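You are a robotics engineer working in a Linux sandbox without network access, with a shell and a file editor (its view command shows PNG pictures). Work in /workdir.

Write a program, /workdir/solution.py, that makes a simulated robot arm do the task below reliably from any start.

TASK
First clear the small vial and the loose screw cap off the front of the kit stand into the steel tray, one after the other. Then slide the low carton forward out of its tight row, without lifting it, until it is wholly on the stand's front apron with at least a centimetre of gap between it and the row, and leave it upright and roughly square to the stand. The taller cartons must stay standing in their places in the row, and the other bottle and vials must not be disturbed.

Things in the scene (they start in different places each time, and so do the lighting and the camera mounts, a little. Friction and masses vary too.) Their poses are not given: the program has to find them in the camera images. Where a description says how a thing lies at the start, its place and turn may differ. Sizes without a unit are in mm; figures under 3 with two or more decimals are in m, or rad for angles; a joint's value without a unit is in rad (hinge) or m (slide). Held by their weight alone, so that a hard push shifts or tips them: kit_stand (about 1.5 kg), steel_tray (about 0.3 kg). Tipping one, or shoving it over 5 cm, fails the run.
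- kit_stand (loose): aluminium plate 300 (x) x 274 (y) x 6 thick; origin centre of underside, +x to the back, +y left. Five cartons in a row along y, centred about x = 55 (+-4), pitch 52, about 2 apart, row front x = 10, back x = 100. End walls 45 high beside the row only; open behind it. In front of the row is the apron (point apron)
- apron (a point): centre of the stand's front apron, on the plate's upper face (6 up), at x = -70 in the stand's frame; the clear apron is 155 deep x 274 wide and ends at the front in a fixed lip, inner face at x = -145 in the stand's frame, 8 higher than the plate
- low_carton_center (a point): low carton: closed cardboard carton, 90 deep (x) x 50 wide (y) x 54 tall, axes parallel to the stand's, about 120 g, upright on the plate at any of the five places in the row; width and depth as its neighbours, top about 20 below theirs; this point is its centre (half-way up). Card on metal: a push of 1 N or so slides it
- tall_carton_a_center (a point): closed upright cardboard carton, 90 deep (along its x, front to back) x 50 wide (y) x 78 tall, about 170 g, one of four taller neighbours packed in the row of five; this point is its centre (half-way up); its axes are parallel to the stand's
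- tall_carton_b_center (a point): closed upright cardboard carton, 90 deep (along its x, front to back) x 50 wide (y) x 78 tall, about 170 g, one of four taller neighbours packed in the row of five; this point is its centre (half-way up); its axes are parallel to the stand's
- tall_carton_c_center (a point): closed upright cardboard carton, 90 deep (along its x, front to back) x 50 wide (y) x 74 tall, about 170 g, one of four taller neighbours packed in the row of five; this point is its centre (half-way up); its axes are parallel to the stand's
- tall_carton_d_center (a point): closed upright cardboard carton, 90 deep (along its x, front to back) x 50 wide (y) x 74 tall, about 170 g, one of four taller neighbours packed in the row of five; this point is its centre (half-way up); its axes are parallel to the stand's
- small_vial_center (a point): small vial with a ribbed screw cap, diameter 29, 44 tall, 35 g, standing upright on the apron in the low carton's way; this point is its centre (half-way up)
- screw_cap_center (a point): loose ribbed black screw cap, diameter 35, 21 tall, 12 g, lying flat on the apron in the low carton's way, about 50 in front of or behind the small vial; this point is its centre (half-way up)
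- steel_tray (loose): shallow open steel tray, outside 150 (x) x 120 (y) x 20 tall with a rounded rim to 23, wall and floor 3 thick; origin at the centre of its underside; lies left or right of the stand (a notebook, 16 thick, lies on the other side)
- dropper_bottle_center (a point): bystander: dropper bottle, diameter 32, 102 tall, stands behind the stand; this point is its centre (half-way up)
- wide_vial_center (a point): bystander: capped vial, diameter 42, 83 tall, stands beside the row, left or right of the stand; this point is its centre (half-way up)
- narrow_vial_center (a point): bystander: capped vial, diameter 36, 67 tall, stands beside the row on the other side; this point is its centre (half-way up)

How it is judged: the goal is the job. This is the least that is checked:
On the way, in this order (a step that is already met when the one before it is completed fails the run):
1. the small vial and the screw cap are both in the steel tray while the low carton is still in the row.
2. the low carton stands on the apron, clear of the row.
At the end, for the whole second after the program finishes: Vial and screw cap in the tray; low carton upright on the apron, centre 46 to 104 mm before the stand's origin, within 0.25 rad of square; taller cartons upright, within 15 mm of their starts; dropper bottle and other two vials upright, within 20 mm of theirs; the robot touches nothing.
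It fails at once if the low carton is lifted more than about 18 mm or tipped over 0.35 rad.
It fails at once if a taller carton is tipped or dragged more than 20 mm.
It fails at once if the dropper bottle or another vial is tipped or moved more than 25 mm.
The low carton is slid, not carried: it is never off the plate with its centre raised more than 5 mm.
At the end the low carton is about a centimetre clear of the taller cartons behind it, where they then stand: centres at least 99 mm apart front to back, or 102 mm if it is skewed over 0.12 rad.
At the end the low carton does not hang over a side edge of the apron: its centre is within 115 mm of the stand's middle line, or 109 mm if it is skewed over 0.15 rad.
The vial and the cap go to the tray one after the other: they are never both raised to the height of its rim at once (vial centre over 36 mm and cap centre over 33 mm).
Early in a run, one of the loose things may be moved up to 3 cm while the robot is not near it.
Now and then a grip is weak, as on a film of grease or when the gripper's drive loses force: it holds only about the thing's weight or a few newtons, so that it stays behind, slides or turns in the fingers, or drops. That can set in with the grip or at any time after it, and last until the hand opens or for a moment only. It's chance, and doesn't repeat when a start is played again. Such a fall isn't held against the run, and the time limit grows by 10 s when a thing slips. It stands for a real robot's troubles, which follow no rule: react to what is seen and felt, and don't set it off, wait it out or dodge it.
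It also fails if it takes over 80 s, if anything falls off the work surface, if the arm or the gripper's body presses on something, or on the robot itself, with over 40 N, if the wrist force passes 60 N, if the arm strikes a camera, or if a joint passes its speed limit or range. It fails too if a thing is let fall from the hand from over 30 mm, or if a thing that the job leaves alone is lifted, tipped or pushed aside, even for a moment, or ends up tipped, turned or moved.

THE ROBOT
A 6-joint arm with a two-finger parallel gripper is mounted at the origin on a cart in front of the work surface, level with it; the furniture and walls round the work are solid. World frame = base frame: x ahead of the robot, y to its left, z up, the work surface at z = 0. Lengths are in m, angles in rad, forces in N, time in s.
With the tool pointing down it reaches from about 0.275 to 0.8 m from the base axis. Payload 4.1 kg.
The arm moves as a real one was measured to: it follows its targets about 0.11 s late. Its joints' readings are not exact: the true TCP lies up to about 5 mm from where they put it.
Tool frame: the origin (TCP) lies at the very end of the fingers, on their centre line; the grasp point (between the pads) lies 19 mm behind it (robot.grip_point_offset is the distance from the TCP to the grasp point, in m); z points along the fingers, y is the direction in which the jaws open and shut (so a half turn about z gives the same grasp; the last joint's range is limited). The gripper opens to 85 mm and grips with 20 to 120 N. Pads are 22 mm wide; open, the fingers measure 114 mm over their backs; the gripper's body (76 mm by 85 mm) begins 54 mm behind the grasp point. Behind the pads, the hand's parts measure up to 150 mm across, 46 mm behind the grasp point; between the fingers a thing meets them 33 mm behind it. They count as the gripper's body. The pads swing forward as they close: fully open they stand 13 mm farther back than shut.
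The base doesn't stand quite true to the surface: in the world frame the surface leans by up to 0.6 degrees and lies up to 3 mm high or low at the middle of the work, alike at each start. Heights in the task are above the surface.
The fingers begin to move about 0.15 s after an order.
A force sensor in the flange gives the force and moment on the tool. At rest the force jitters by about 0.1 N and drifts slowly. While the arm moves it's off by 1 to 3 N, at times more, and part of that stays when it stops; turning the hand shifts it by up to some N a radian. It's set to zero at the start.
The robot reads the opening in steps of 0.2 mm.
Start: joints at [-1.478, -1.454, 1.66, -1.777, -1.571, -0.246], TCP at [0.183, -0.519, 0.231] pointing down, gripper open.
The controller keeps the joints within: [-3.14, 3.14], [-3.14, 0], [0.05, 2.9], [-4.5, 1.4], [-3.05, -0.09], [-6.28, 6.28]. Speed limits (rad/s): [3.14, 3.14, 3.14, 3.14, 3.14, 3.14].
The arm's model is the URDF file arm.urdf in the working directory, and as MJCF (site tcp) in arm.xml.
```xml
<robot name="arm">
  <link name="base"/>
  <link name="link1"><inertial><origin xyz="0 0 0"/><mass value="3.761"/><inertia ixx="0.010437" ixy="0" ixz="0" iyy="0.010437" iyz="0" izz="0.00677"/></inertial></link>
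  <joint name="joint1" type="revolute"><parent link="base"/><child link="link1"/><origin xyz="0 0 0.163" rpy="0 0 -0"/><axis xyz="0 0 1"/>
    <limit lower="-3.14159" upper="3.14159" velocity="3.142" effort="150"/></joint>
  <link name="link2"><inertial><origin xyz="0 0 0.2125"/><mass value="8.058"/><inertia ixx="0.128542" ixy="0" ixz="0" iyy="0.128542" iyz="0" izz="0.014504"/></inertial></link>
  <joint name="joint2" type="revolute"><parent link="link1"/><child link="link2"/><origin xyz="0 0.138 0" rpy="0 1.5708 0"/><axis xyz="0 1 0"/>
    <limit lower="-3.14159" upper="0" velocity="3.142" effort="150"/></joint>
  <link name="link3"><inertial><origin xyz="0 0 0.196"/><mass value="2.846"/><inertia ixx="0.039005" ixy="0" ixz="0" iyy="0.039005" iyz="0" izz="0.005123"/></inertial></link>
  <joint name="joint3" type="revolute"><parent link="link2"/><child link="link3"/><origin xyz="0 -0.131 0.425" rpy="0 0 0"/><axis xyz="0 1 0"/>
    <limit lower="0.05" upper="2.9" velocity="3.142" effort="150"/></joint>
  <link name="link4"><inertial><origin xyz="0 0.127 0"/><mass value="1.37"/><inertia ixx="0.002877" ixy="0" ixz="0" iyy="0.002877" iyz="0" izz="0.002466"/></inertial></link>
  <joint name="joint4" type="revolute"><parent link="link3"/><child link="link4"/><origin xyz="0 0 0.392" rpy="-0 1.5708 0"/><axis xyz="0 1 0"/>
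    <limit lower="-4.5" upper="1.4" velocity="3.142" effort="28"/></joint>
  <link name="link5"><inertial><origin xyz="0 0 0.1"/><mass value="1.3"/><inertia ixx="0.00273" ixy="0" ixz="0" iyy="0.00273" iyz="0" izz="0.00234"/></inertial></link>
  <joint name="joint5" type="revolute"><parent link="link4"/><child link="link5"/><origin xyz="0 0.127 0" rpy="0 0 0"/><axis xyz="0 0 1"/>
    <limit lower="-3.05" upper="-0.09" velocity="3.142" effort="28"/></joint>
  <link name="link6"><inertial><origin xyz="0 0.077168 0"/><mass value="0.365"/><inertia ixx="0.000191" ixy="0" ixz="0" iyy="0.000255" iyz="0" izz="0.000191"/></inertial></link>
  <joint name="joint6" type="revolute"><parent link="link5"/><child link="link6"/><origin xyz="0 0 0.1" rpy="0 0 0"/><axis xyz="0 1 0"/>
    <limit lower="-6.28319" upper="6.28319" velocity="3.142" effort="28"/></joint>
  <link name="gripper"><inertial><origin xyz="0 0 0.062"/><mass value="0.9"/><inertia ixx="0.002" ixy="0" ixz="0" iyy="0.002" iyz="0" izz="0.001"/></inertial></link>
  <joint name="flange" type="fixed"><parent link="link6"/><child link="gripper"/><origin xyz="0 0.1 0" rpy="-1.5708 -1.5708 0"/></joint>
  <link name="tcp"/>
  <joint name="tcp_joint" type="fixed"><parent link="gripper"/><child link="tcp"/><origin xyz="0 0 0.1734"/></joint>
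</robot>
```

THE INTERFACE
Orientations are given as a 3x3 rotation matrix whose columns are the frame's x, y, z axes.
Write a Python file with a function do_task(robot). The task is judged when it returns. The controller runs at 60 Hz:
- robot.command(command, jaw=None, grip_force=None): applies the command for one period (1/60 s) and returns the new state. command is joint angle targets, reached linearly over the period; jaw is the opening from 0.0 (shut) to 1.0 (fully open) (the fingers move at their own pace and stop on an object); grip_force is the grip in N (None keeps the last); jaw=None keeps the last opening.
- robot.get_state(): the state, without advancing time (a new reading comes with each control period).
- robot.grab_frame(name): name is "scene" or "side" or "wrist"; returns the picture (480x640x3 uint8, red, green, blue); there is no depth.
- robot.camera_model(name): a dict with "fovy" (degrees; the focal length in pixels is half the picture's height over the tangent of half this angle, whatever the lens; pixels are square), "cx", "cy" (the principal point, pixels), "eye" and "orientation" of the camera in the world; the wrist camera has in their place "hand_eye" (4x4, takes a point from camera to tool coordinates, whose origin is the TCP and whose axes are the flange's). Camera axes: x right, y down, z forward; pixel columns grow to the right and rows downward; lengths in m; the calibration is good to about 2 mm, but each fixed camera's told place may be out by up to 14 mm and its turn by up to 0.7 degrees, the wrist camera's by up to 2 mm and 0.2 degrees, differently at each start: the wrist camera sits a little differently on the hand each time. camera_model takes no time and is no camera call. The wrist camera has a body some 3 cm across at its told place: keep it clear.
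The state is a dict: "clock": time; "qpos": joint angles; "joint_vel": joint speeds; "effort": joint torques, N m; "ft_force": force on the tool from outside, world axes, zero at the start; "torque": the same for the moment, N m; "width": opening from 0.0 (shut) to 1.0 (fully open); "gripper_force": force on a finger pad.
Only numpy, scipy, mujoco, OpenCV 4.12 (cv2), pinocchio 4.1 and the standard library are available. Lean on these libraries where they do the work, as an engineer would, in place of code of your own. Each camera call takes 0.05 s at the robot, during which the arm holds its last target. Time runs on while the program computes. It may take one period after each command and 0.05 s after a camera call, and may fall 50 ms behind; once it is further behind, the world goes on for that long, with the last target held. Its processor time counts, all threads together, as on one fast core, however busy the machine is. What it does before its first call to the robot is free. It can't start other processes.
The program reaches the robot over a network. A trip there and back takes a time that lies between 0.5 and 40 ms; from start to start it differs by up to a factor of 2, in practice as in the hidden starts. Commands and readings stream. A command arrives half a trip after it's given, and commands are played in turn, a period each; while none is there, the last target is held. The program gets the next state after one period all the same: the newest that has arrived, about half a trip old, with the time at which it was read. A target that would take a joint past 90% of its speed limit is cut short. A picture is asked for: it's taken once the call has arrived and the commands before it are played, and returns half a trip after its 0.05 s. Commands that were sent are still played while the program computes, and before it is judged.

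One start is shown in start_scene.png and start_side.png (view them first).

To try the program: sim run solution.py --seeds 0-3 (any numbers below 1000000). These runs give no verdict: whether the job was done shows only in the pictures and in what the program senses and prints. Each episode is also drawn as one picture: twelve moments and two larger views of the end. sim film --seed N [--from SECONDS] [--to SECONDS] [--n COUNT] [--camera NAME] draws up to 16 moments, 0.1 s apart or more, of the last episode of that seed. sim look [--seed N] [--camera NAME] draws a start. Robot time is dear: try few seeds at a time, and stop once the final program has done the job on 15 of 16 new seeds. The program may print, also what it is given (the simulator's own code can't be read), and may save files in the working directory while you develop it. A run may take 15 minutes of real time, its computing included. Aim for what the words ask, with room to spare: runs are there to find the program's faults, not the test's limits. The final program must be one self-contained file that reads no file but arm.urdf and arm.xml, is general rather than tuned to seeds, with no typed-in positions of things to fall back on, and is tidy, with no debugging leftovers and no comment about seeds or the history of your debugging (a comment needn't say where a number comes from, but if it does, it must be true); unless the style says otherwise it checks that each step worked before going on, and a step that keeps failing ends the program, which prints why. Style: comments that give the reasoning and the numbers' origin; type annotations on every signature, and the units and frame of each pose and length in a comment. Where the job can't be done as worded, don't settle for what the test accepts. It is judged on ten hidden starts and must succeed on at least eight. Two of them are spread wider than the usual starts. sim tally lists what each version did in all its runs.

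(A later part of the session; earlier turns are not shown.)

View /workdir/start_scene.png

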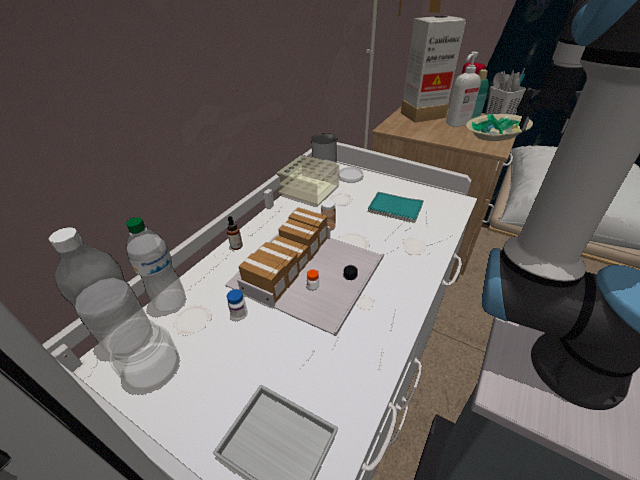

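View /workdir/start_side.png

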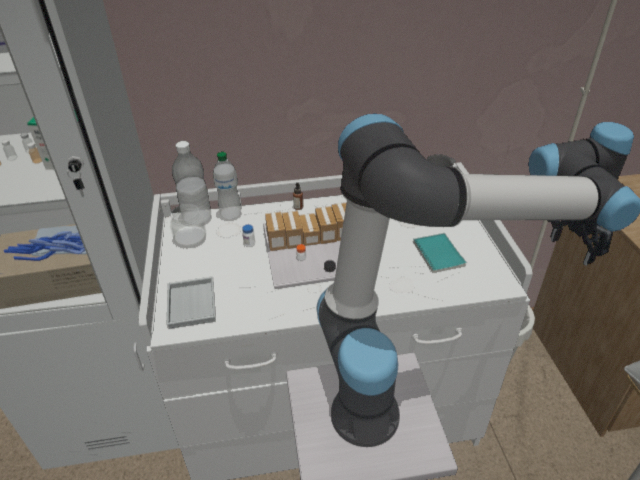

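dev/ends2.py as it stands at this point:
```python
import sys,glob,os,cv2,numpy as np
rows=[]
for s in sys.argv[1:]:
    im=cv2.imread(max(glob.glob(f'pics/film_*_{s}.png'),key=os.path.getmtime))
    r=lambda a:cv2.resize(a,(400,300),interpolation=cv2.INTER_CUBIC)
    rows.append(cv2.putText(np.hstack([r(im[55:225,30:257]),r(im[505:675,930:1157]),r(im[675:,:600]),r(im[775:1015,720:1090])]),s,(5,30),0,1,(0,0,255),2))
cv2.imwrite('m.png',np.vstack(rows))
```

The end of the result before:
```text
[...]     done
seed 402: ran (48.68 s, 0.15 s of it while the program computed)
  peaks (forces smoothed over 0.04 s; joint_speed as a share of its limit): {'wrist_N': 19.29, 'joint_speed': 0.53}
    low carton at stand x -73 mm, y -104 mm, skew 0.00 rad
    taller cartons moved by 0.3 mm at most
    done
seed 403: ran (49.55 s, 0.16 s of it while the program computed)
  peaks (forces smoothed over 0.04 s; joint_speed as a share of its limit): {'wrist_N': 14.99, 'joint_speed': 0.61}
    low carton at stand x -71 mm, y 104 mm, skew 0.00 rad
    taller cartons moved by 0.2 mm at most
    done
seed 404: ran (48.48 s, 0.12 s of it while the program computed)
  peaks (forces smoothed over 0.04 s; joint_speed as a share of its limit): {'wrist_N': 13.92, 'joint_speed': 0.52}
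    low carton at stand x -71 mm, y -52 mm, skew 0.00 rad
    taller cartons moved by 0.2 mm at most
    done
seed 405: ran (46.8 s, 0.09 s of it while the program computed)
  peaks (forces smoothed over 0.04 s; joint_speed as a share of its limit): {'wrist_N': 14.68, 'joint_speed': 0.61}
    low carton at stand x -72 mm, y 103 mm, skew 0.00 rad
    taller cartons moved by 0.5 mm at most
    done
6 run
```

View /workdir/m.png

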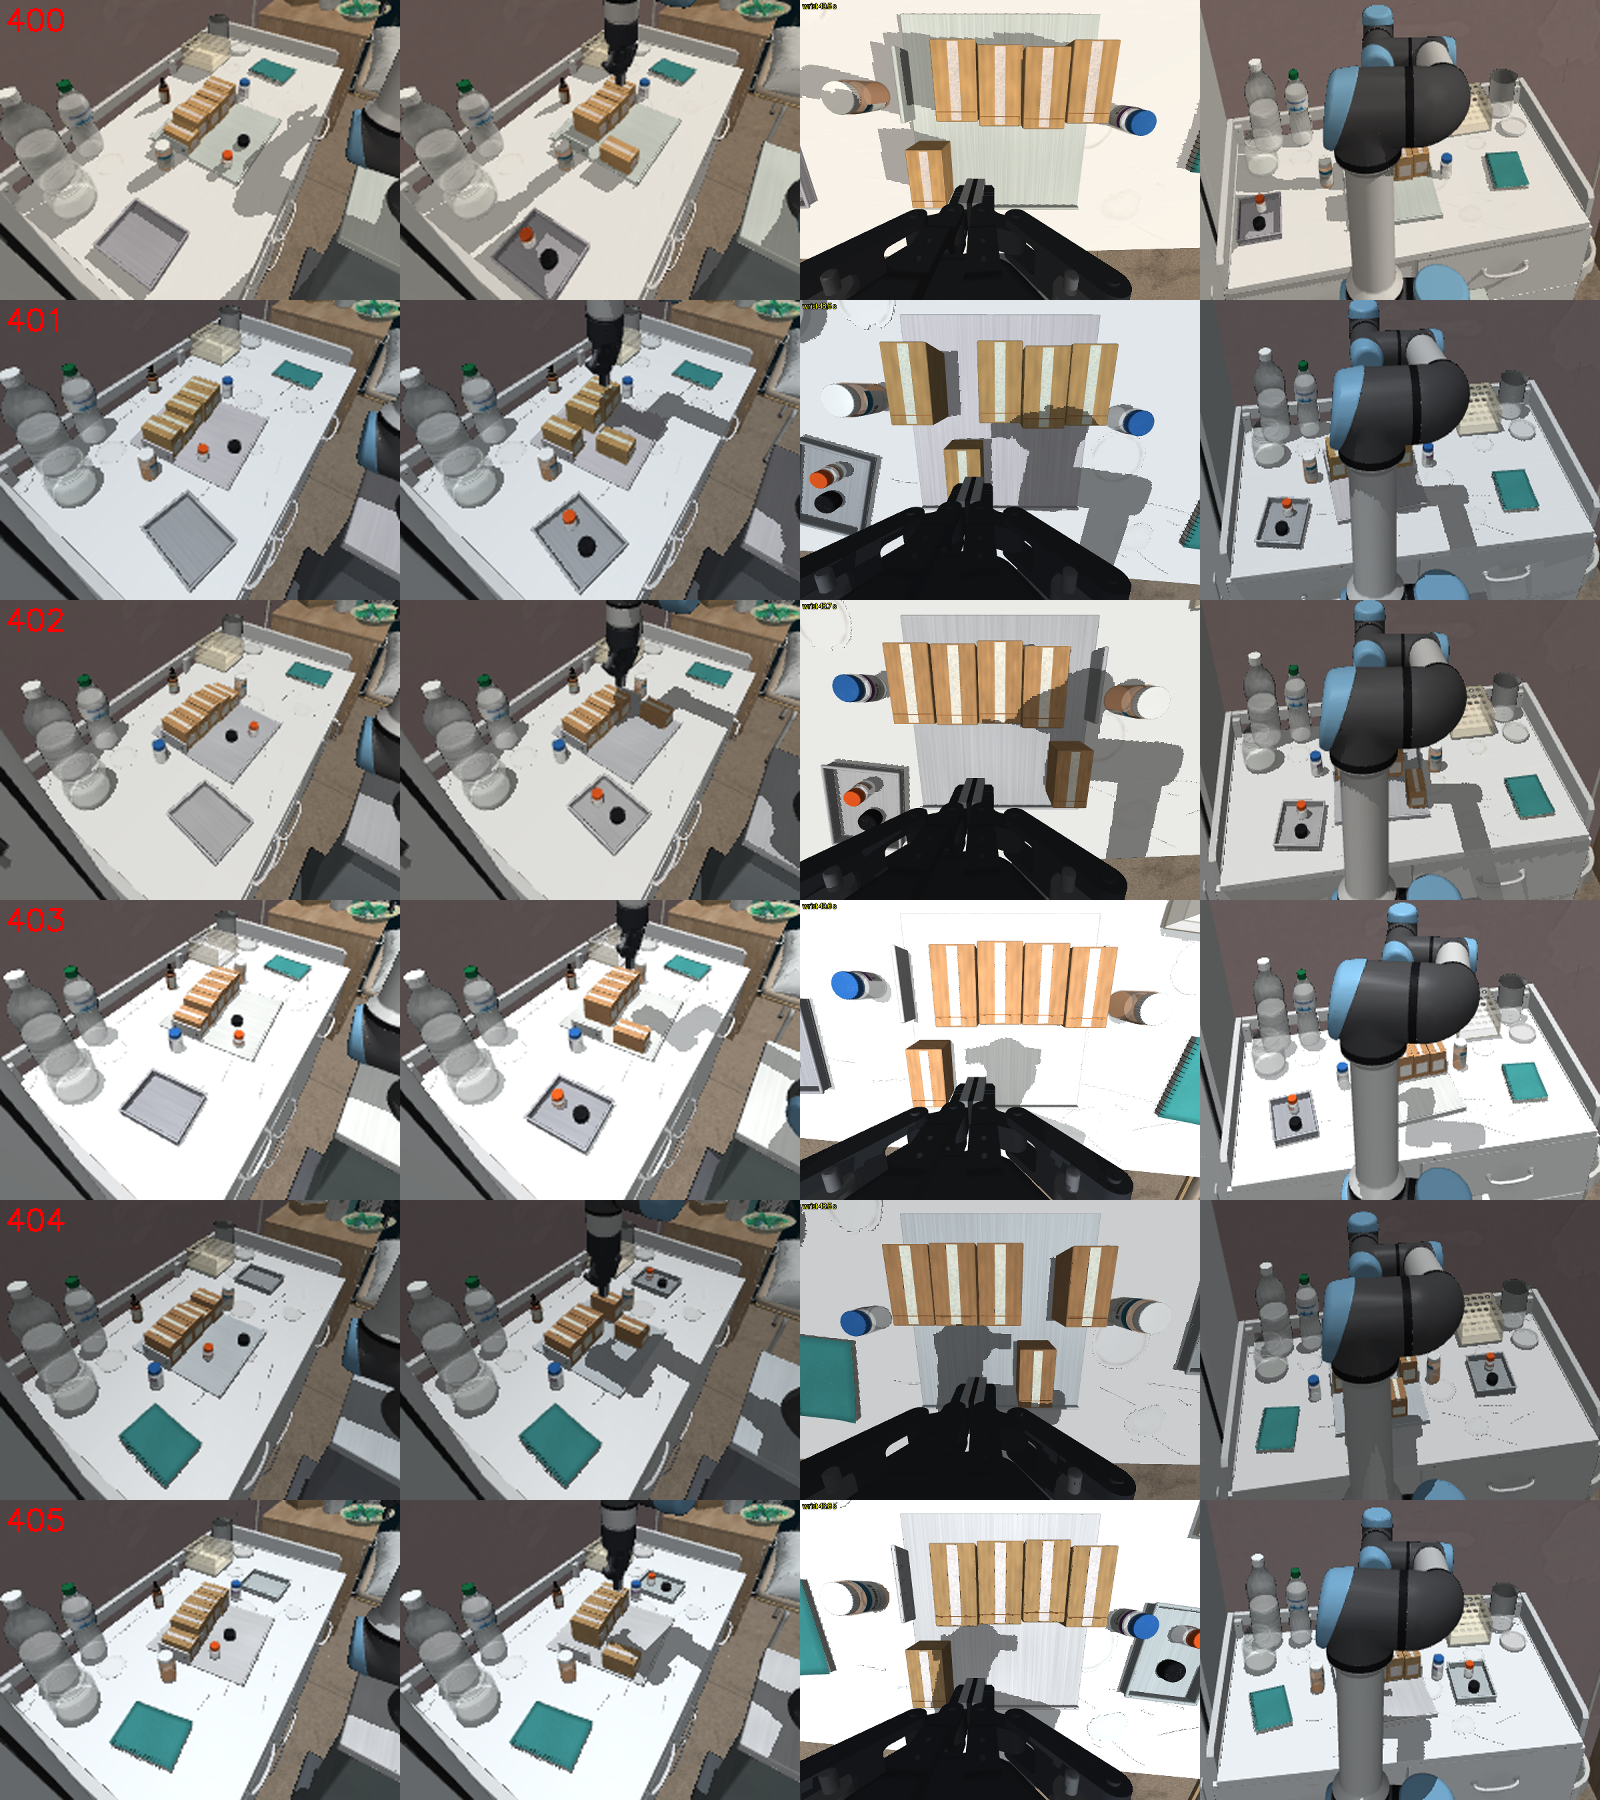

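```bash
cd /workdir; sim film --seed 405 --from 11 --to 31 --n 16 --camera side | awk '{print $2}' | xargs -I{} cp {} m3.png; sim run solution.py --seeds 406-410 | grep -v -e drawn -e printed; python3 dev/ends2.py 406 407 408 409 410; cp m.png m2.png; sim run solution.py --seeds 411-415 | grep -v -e drawn -e printed; python3 dev/ends2.py 411 412 413 414 415
```

View /workdir/m3.png

View /workdir/m2.png

View /workdir/m.png

```text
seed 406: ran (49.28 s, 0.17 s of it while the program computed)
  peaks (forces smoothed over 0.04 s; joint_speed as a share of its limit): {'wrist_N': 17.87, 'joint_speed': 0.6}
    low carton at stand x -72 mm, y 104 mm, skew 0.01 rad
    taller cartons moved by 0.0 mm at most
    done
seed 407: ran (52.67 s, 0.12 s of it while the program computed)
  peaks (forces smoothed over 0.04 s; joint_speed as a share of its limit): {'wrist_N': 20.16, 'joint_speed': 0.57}
    low carton at stand x -71 mm, y -104 mm, skew 0.00 rad
    taller cartons moved by 0.3 mm at most
    done
seed 408: ran (56.28 s, 0.11 s of it while the program computed)
  peaks (forces smoothed over 0.04 s; joint_speed as a share of its limit): {'wrist_N': 19.39, 'joint_speed': 0.57}
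    the grip on the screw cap failed; looking for it again
    low carton at stand x -73 mm, y 52 mm, skew 0.00 rad
    taller cartons moved by 0.4 mm at most
    done
seed 409: ran (64.75 s, 0.13 s of it while the program computed)
  peaks (forces smoothed over 0.04 s; joint_speed as a share of its limit): {'wrist_N': 12.73, 'joint_speed': 0.56}
    the grip on the small vial failed; looking for it again
    the grip on the small vial failed; looking for it again
    low carton at stand x -74 mm, y -0 mm, skew 0.01 rad
    taller cartons moved by 0.3 mm at most
    done
seed 410: ran (48.03 s, 0.1 s of it while the program computed)
  peaks (forces smoothed over 0.04 s; joint_speed as a share of its limit): {'wrist_N': 15.67, 'joint_speed': 0.54}
    low carton at stand x -74 mm, y -0 mm, skew 0.00 rad
    taller cartons moved by 0.2 mm at most
    done
5 run
seed 411: ran (49.83 s, 0.15 s of it while the program computed)
  peaks (forces smoothed over 0.04 s; joint_speed as a share of its limit): {'wrist_N': 13.93, 'joint_speed': 0.54}
    low carton at stand x -73 mm, y -0 mm, skew 0.00 rad
    taller cartons moved by 0.3 mm at most
    done
seed 412: ran (49.43 s, 0.11 s of it while the program computed)
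  peaks (forces smoothed over 0.04 s; joint_speed as a share of its limit): {'wrist_N': 15.57, 'joint_speed': 0.59}
    low carton at stand x -71 mm, y 103 mm, skew -0.00 rad
    taller cartons moved by 0.4 mm at most
    done
seed 413: ran (47.68 s, 0.08 s of it while the program computed)
  peaks (forces smoothed over 0.04 s; joint_speed as a share of its limit): {'wrist_N': 19.7, 'joint_speed': 0.57}
    low carton at stand x -72 mm, y 52 mm, skew -0.00 rad
    taller cartons moved by 0.3 mm at most
    done
seed 414: ran (60.22 s, 0.15 s of it while the program computed)
  peaks (forces smoothed over 0.04 s; joint_speed as a share of its limit): {'wrist_N': 21.45, 'joint_speed': 0.58}
    the grip on the screw cap failed; looking for it again
    low carton at stand x -72 mm, y -104 mm, skew 0.00 rad
    taller cartons moved by 0.4 mm at most
    done
seed 415: ran (48.27 s, 0.11 s of it while the program computed)
  peaks (forces smoothed over 0.04 s; joint_speed as a share of its limit): {'wrist_N': 13.69, 'joint_speed': 0.52}
    low carton at stand x -71 mm, y -52 mm, skew 0.00 rad
    taller cartons moved by 0.2 mm at most
    done
5 run
```

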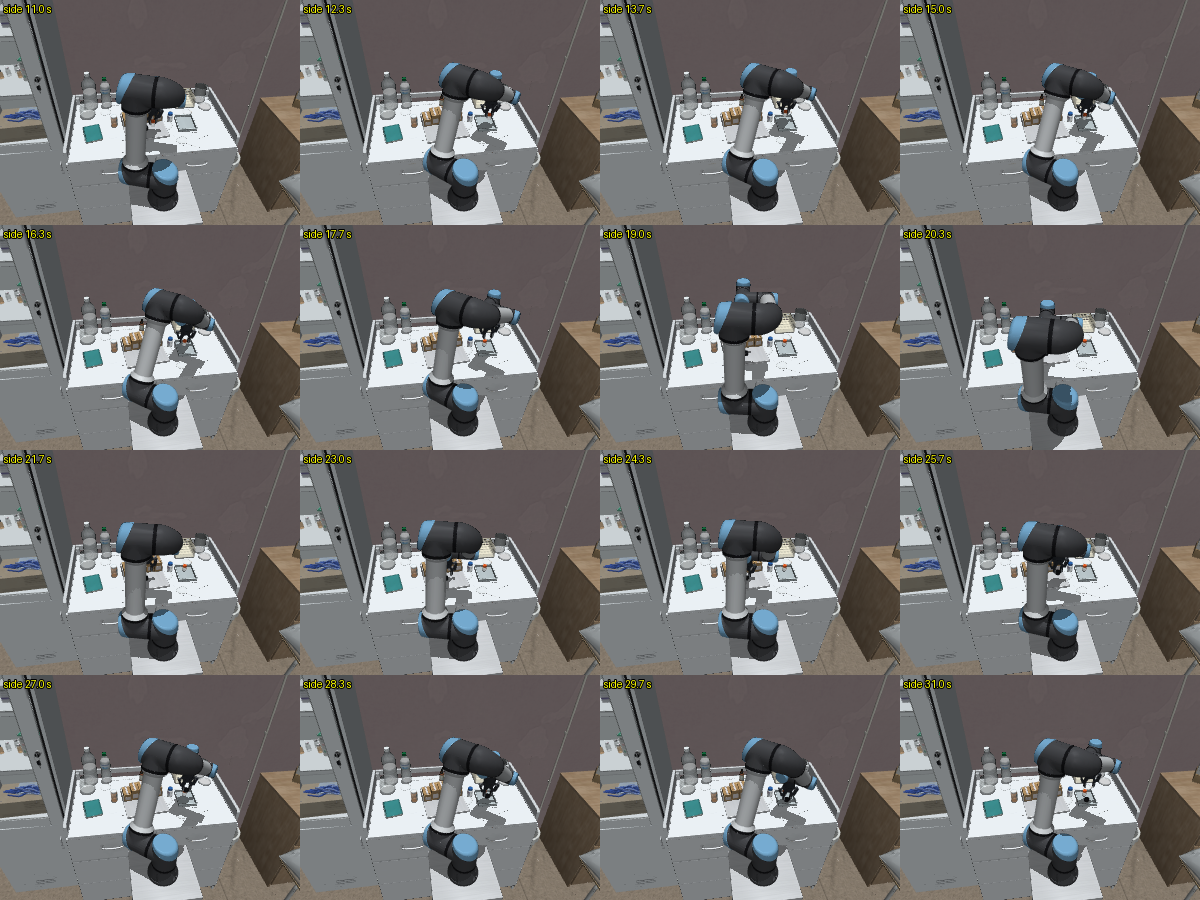

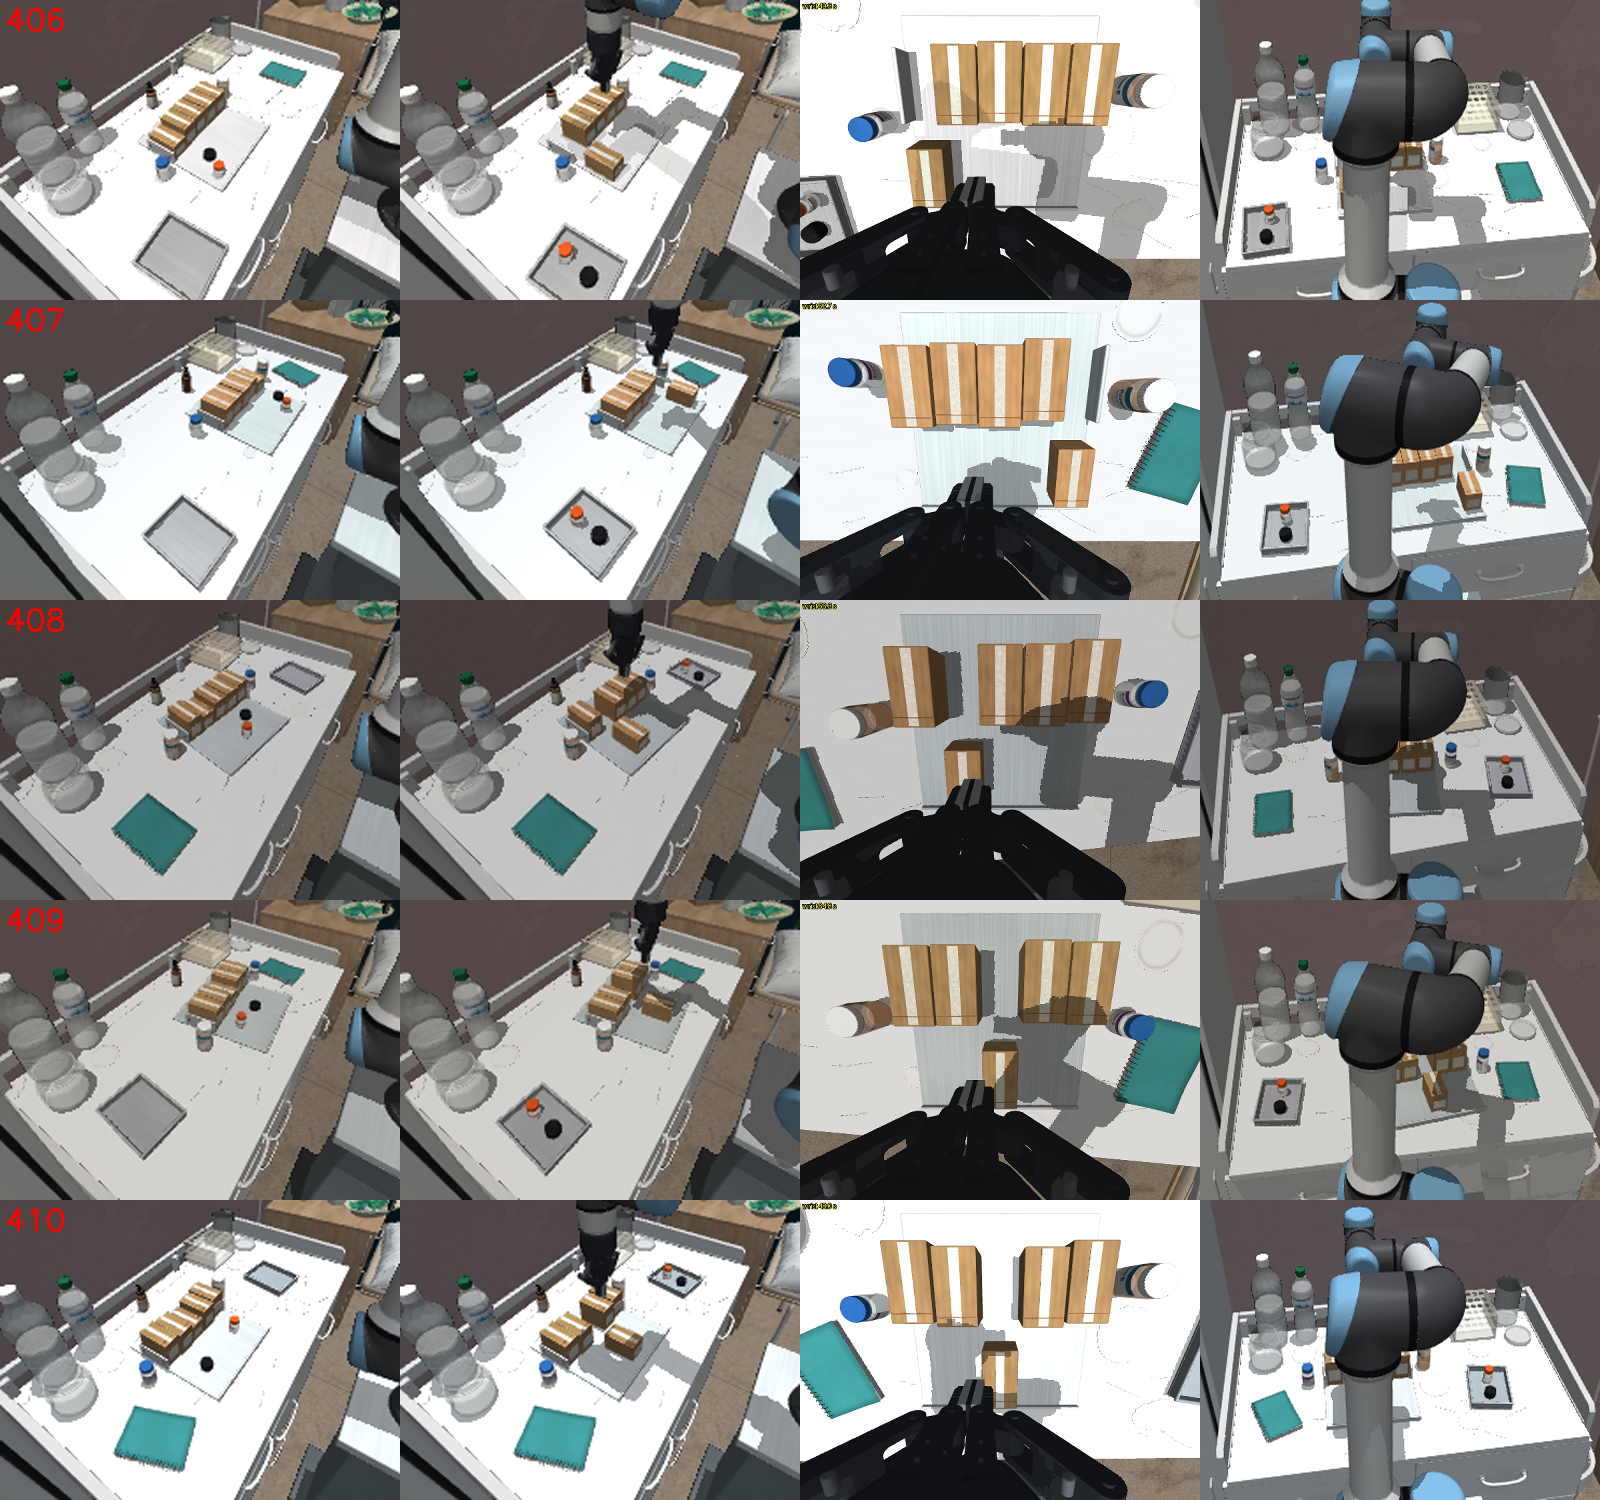

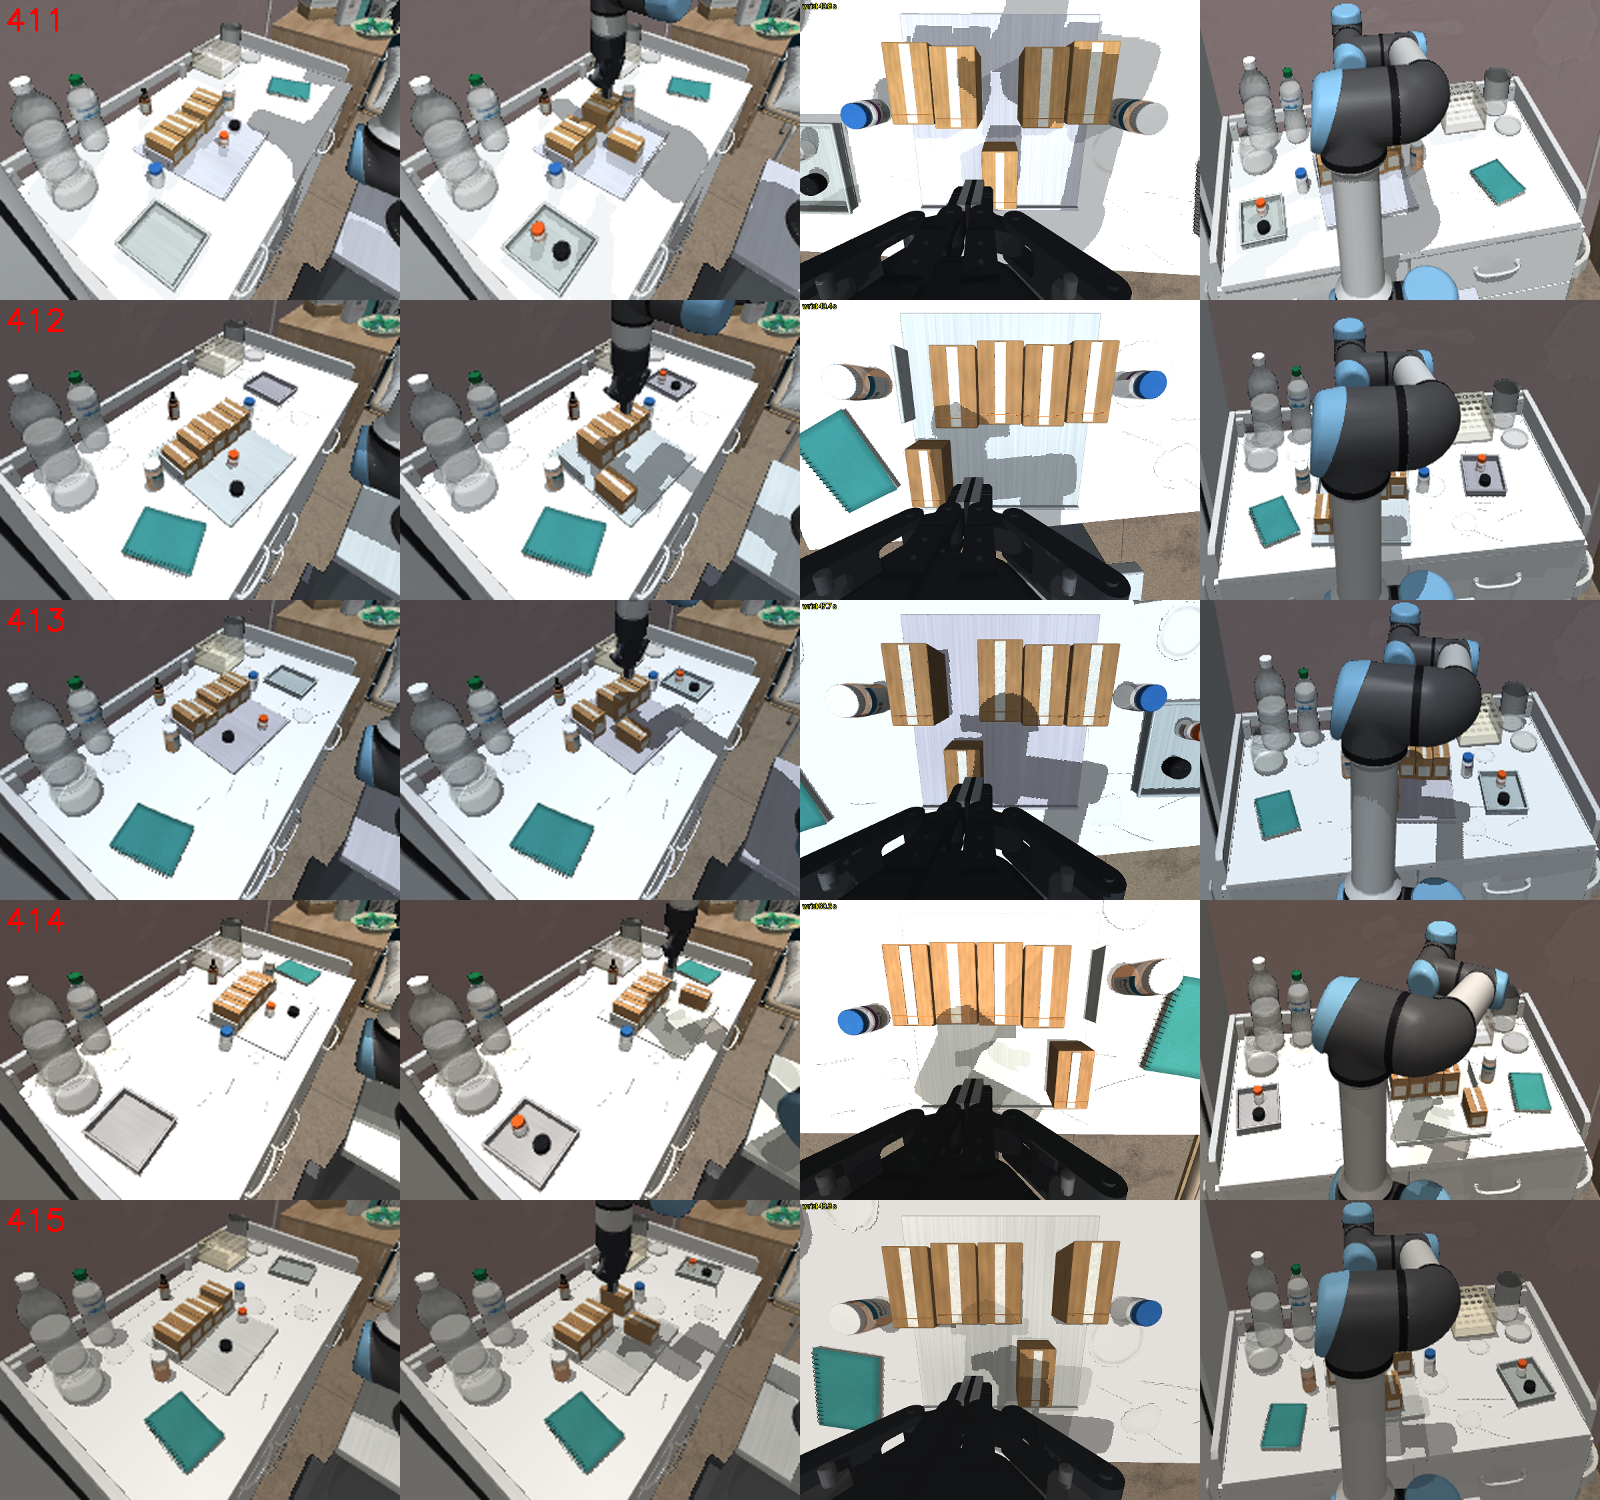

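```bash
cd /workdir; sim tally | tail -25; grep -n -i -E "seed|debug|pickle|open\(" solution.py; wc -l solution.py
f(){ sim film "$@" --camera wrist | awk '{print $2}'; }
a=$(f --seed 408 --from 25 --to 29.5 --n 8); b=$(f --seed 409 --from 11 --to 22 --n 16); c=$(f --seed 414 --from 28 --to 33 --n 8)
python3 -c "
import cv2,numpy as np
cv2.imwrite('m.png',np.vstack([cv2.imread(x) for x in '$a $b $c'.split()]))"
```

View /workdir/m.png

```text
versions 1-1: 1 runs
version 2, dev/survey.py: 4 runs, on seeds 1-4; peak wrist force 3 N, highest fall 0 mm, largest shift of a thing to be left alone 0 mm
version 3, dev/run.py: 1 runs, on seeds 2; peak wrist force 9 N, highest fall 0 mm, largest shift of a thing to be left alone 0 mm
version 4, dev/run.py: 4 runs, on seeds 3-6; peak wrist force 22 N, highest fall 0 mm, largest shift of a thing to be left alone 0 mm
version 5, dev/runA.py: 1 runs, on seeds 7; peak wrist force 44 N, highest fall 35 mm, largest shift of a thing to be left alone 0 mm
version 6, dev/runB.py: 1 runs, on seeds 8; peak wrist force 3 N, highest fall 28 mm, largest shift of a thing to be left alone 0 mm
version 7, dev/probe.py: 5 runs, on seeds 5-9; peak wrist force 36 N, highest fall 0 mm, largest shift of a thing to be left alone 1 mm
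version 8, dev/runA.py: 1 runs, on seeds 7; peak wrist force 15 N, highest fall 35 mm, largest shift of a thing to be left alone 0 mm
version 9, dev/runB.py: 2 runs, on seeds 9-10; peak wrist force 23 N, highest fall 54 mm, largest shift of a thing to be left alone 0 mm
version 10, dev/runB.py: 2 runs, on seeds 11-12; peak wrist force 16 N, highest fall 41 mm, largest shift of a thing to be left alone 0 mm
version 11, solution.py: 10 runs, on seeds 100-109; peak wrist force 23 N, highest fall 0 mm, largest shift of a thing to be left alone 0 mm
version 12, solution.py: 16 runs, on seeds 205,209,211,218,223,226-227,230,233-234,236,300-304; peak wrist force 20 N, highest fall 0 mm, largest shift of a thing to be left alone 0 mm
version 13, solution.py as it stands: 16 runs, on seeds 400-415; peak wrist force 21 N, highest fall 0 mm, largest shift of a thing to be left alone 0 mm
948 solution.py
```

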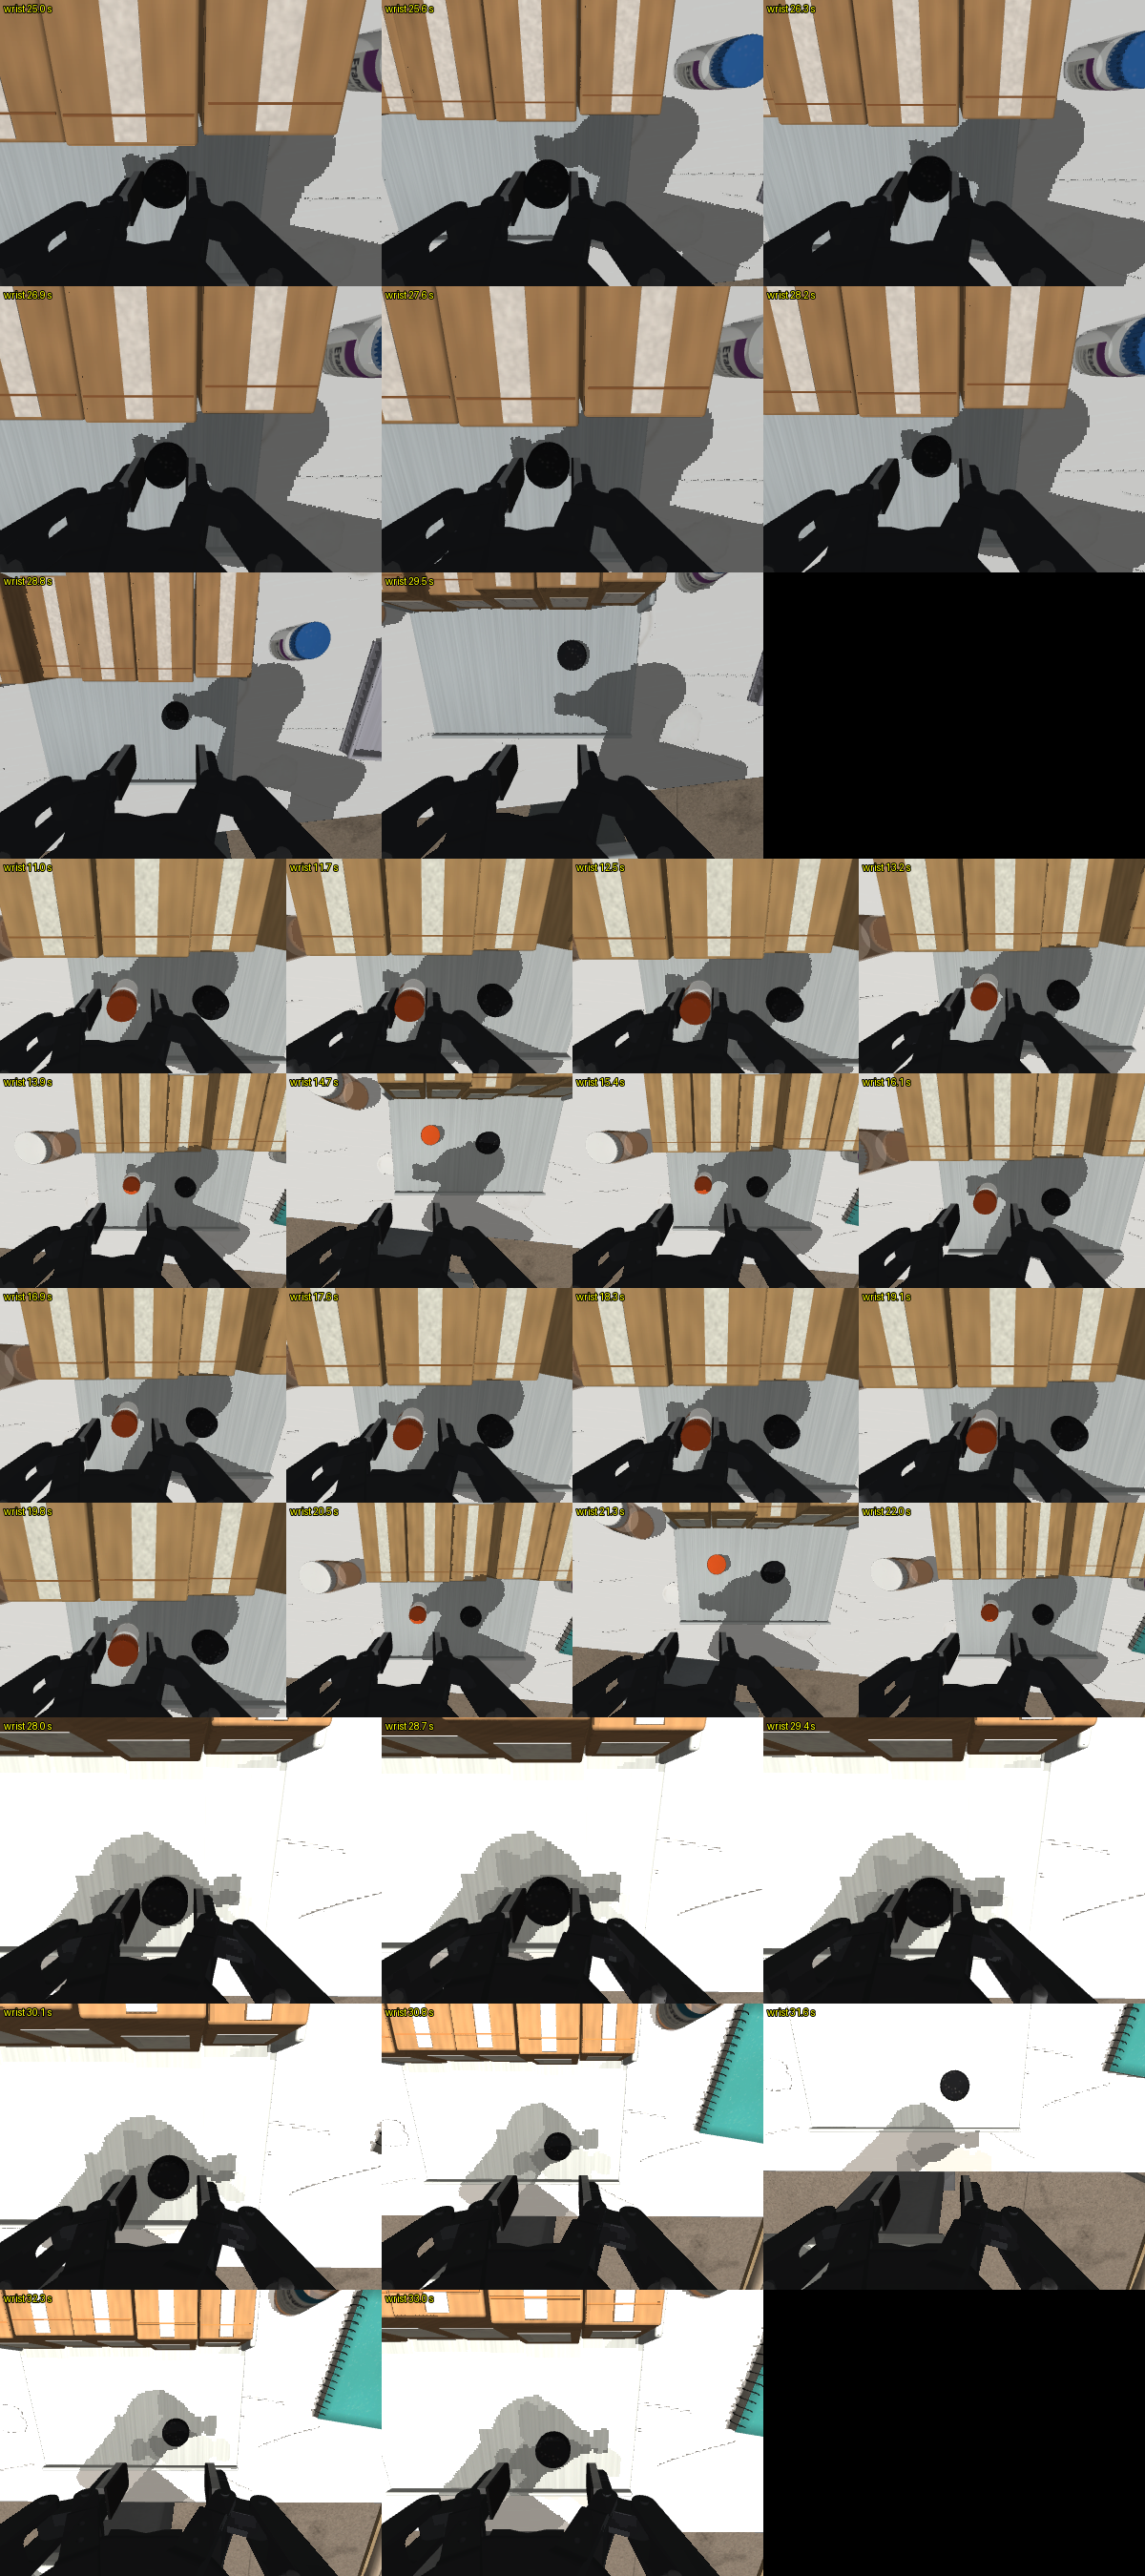

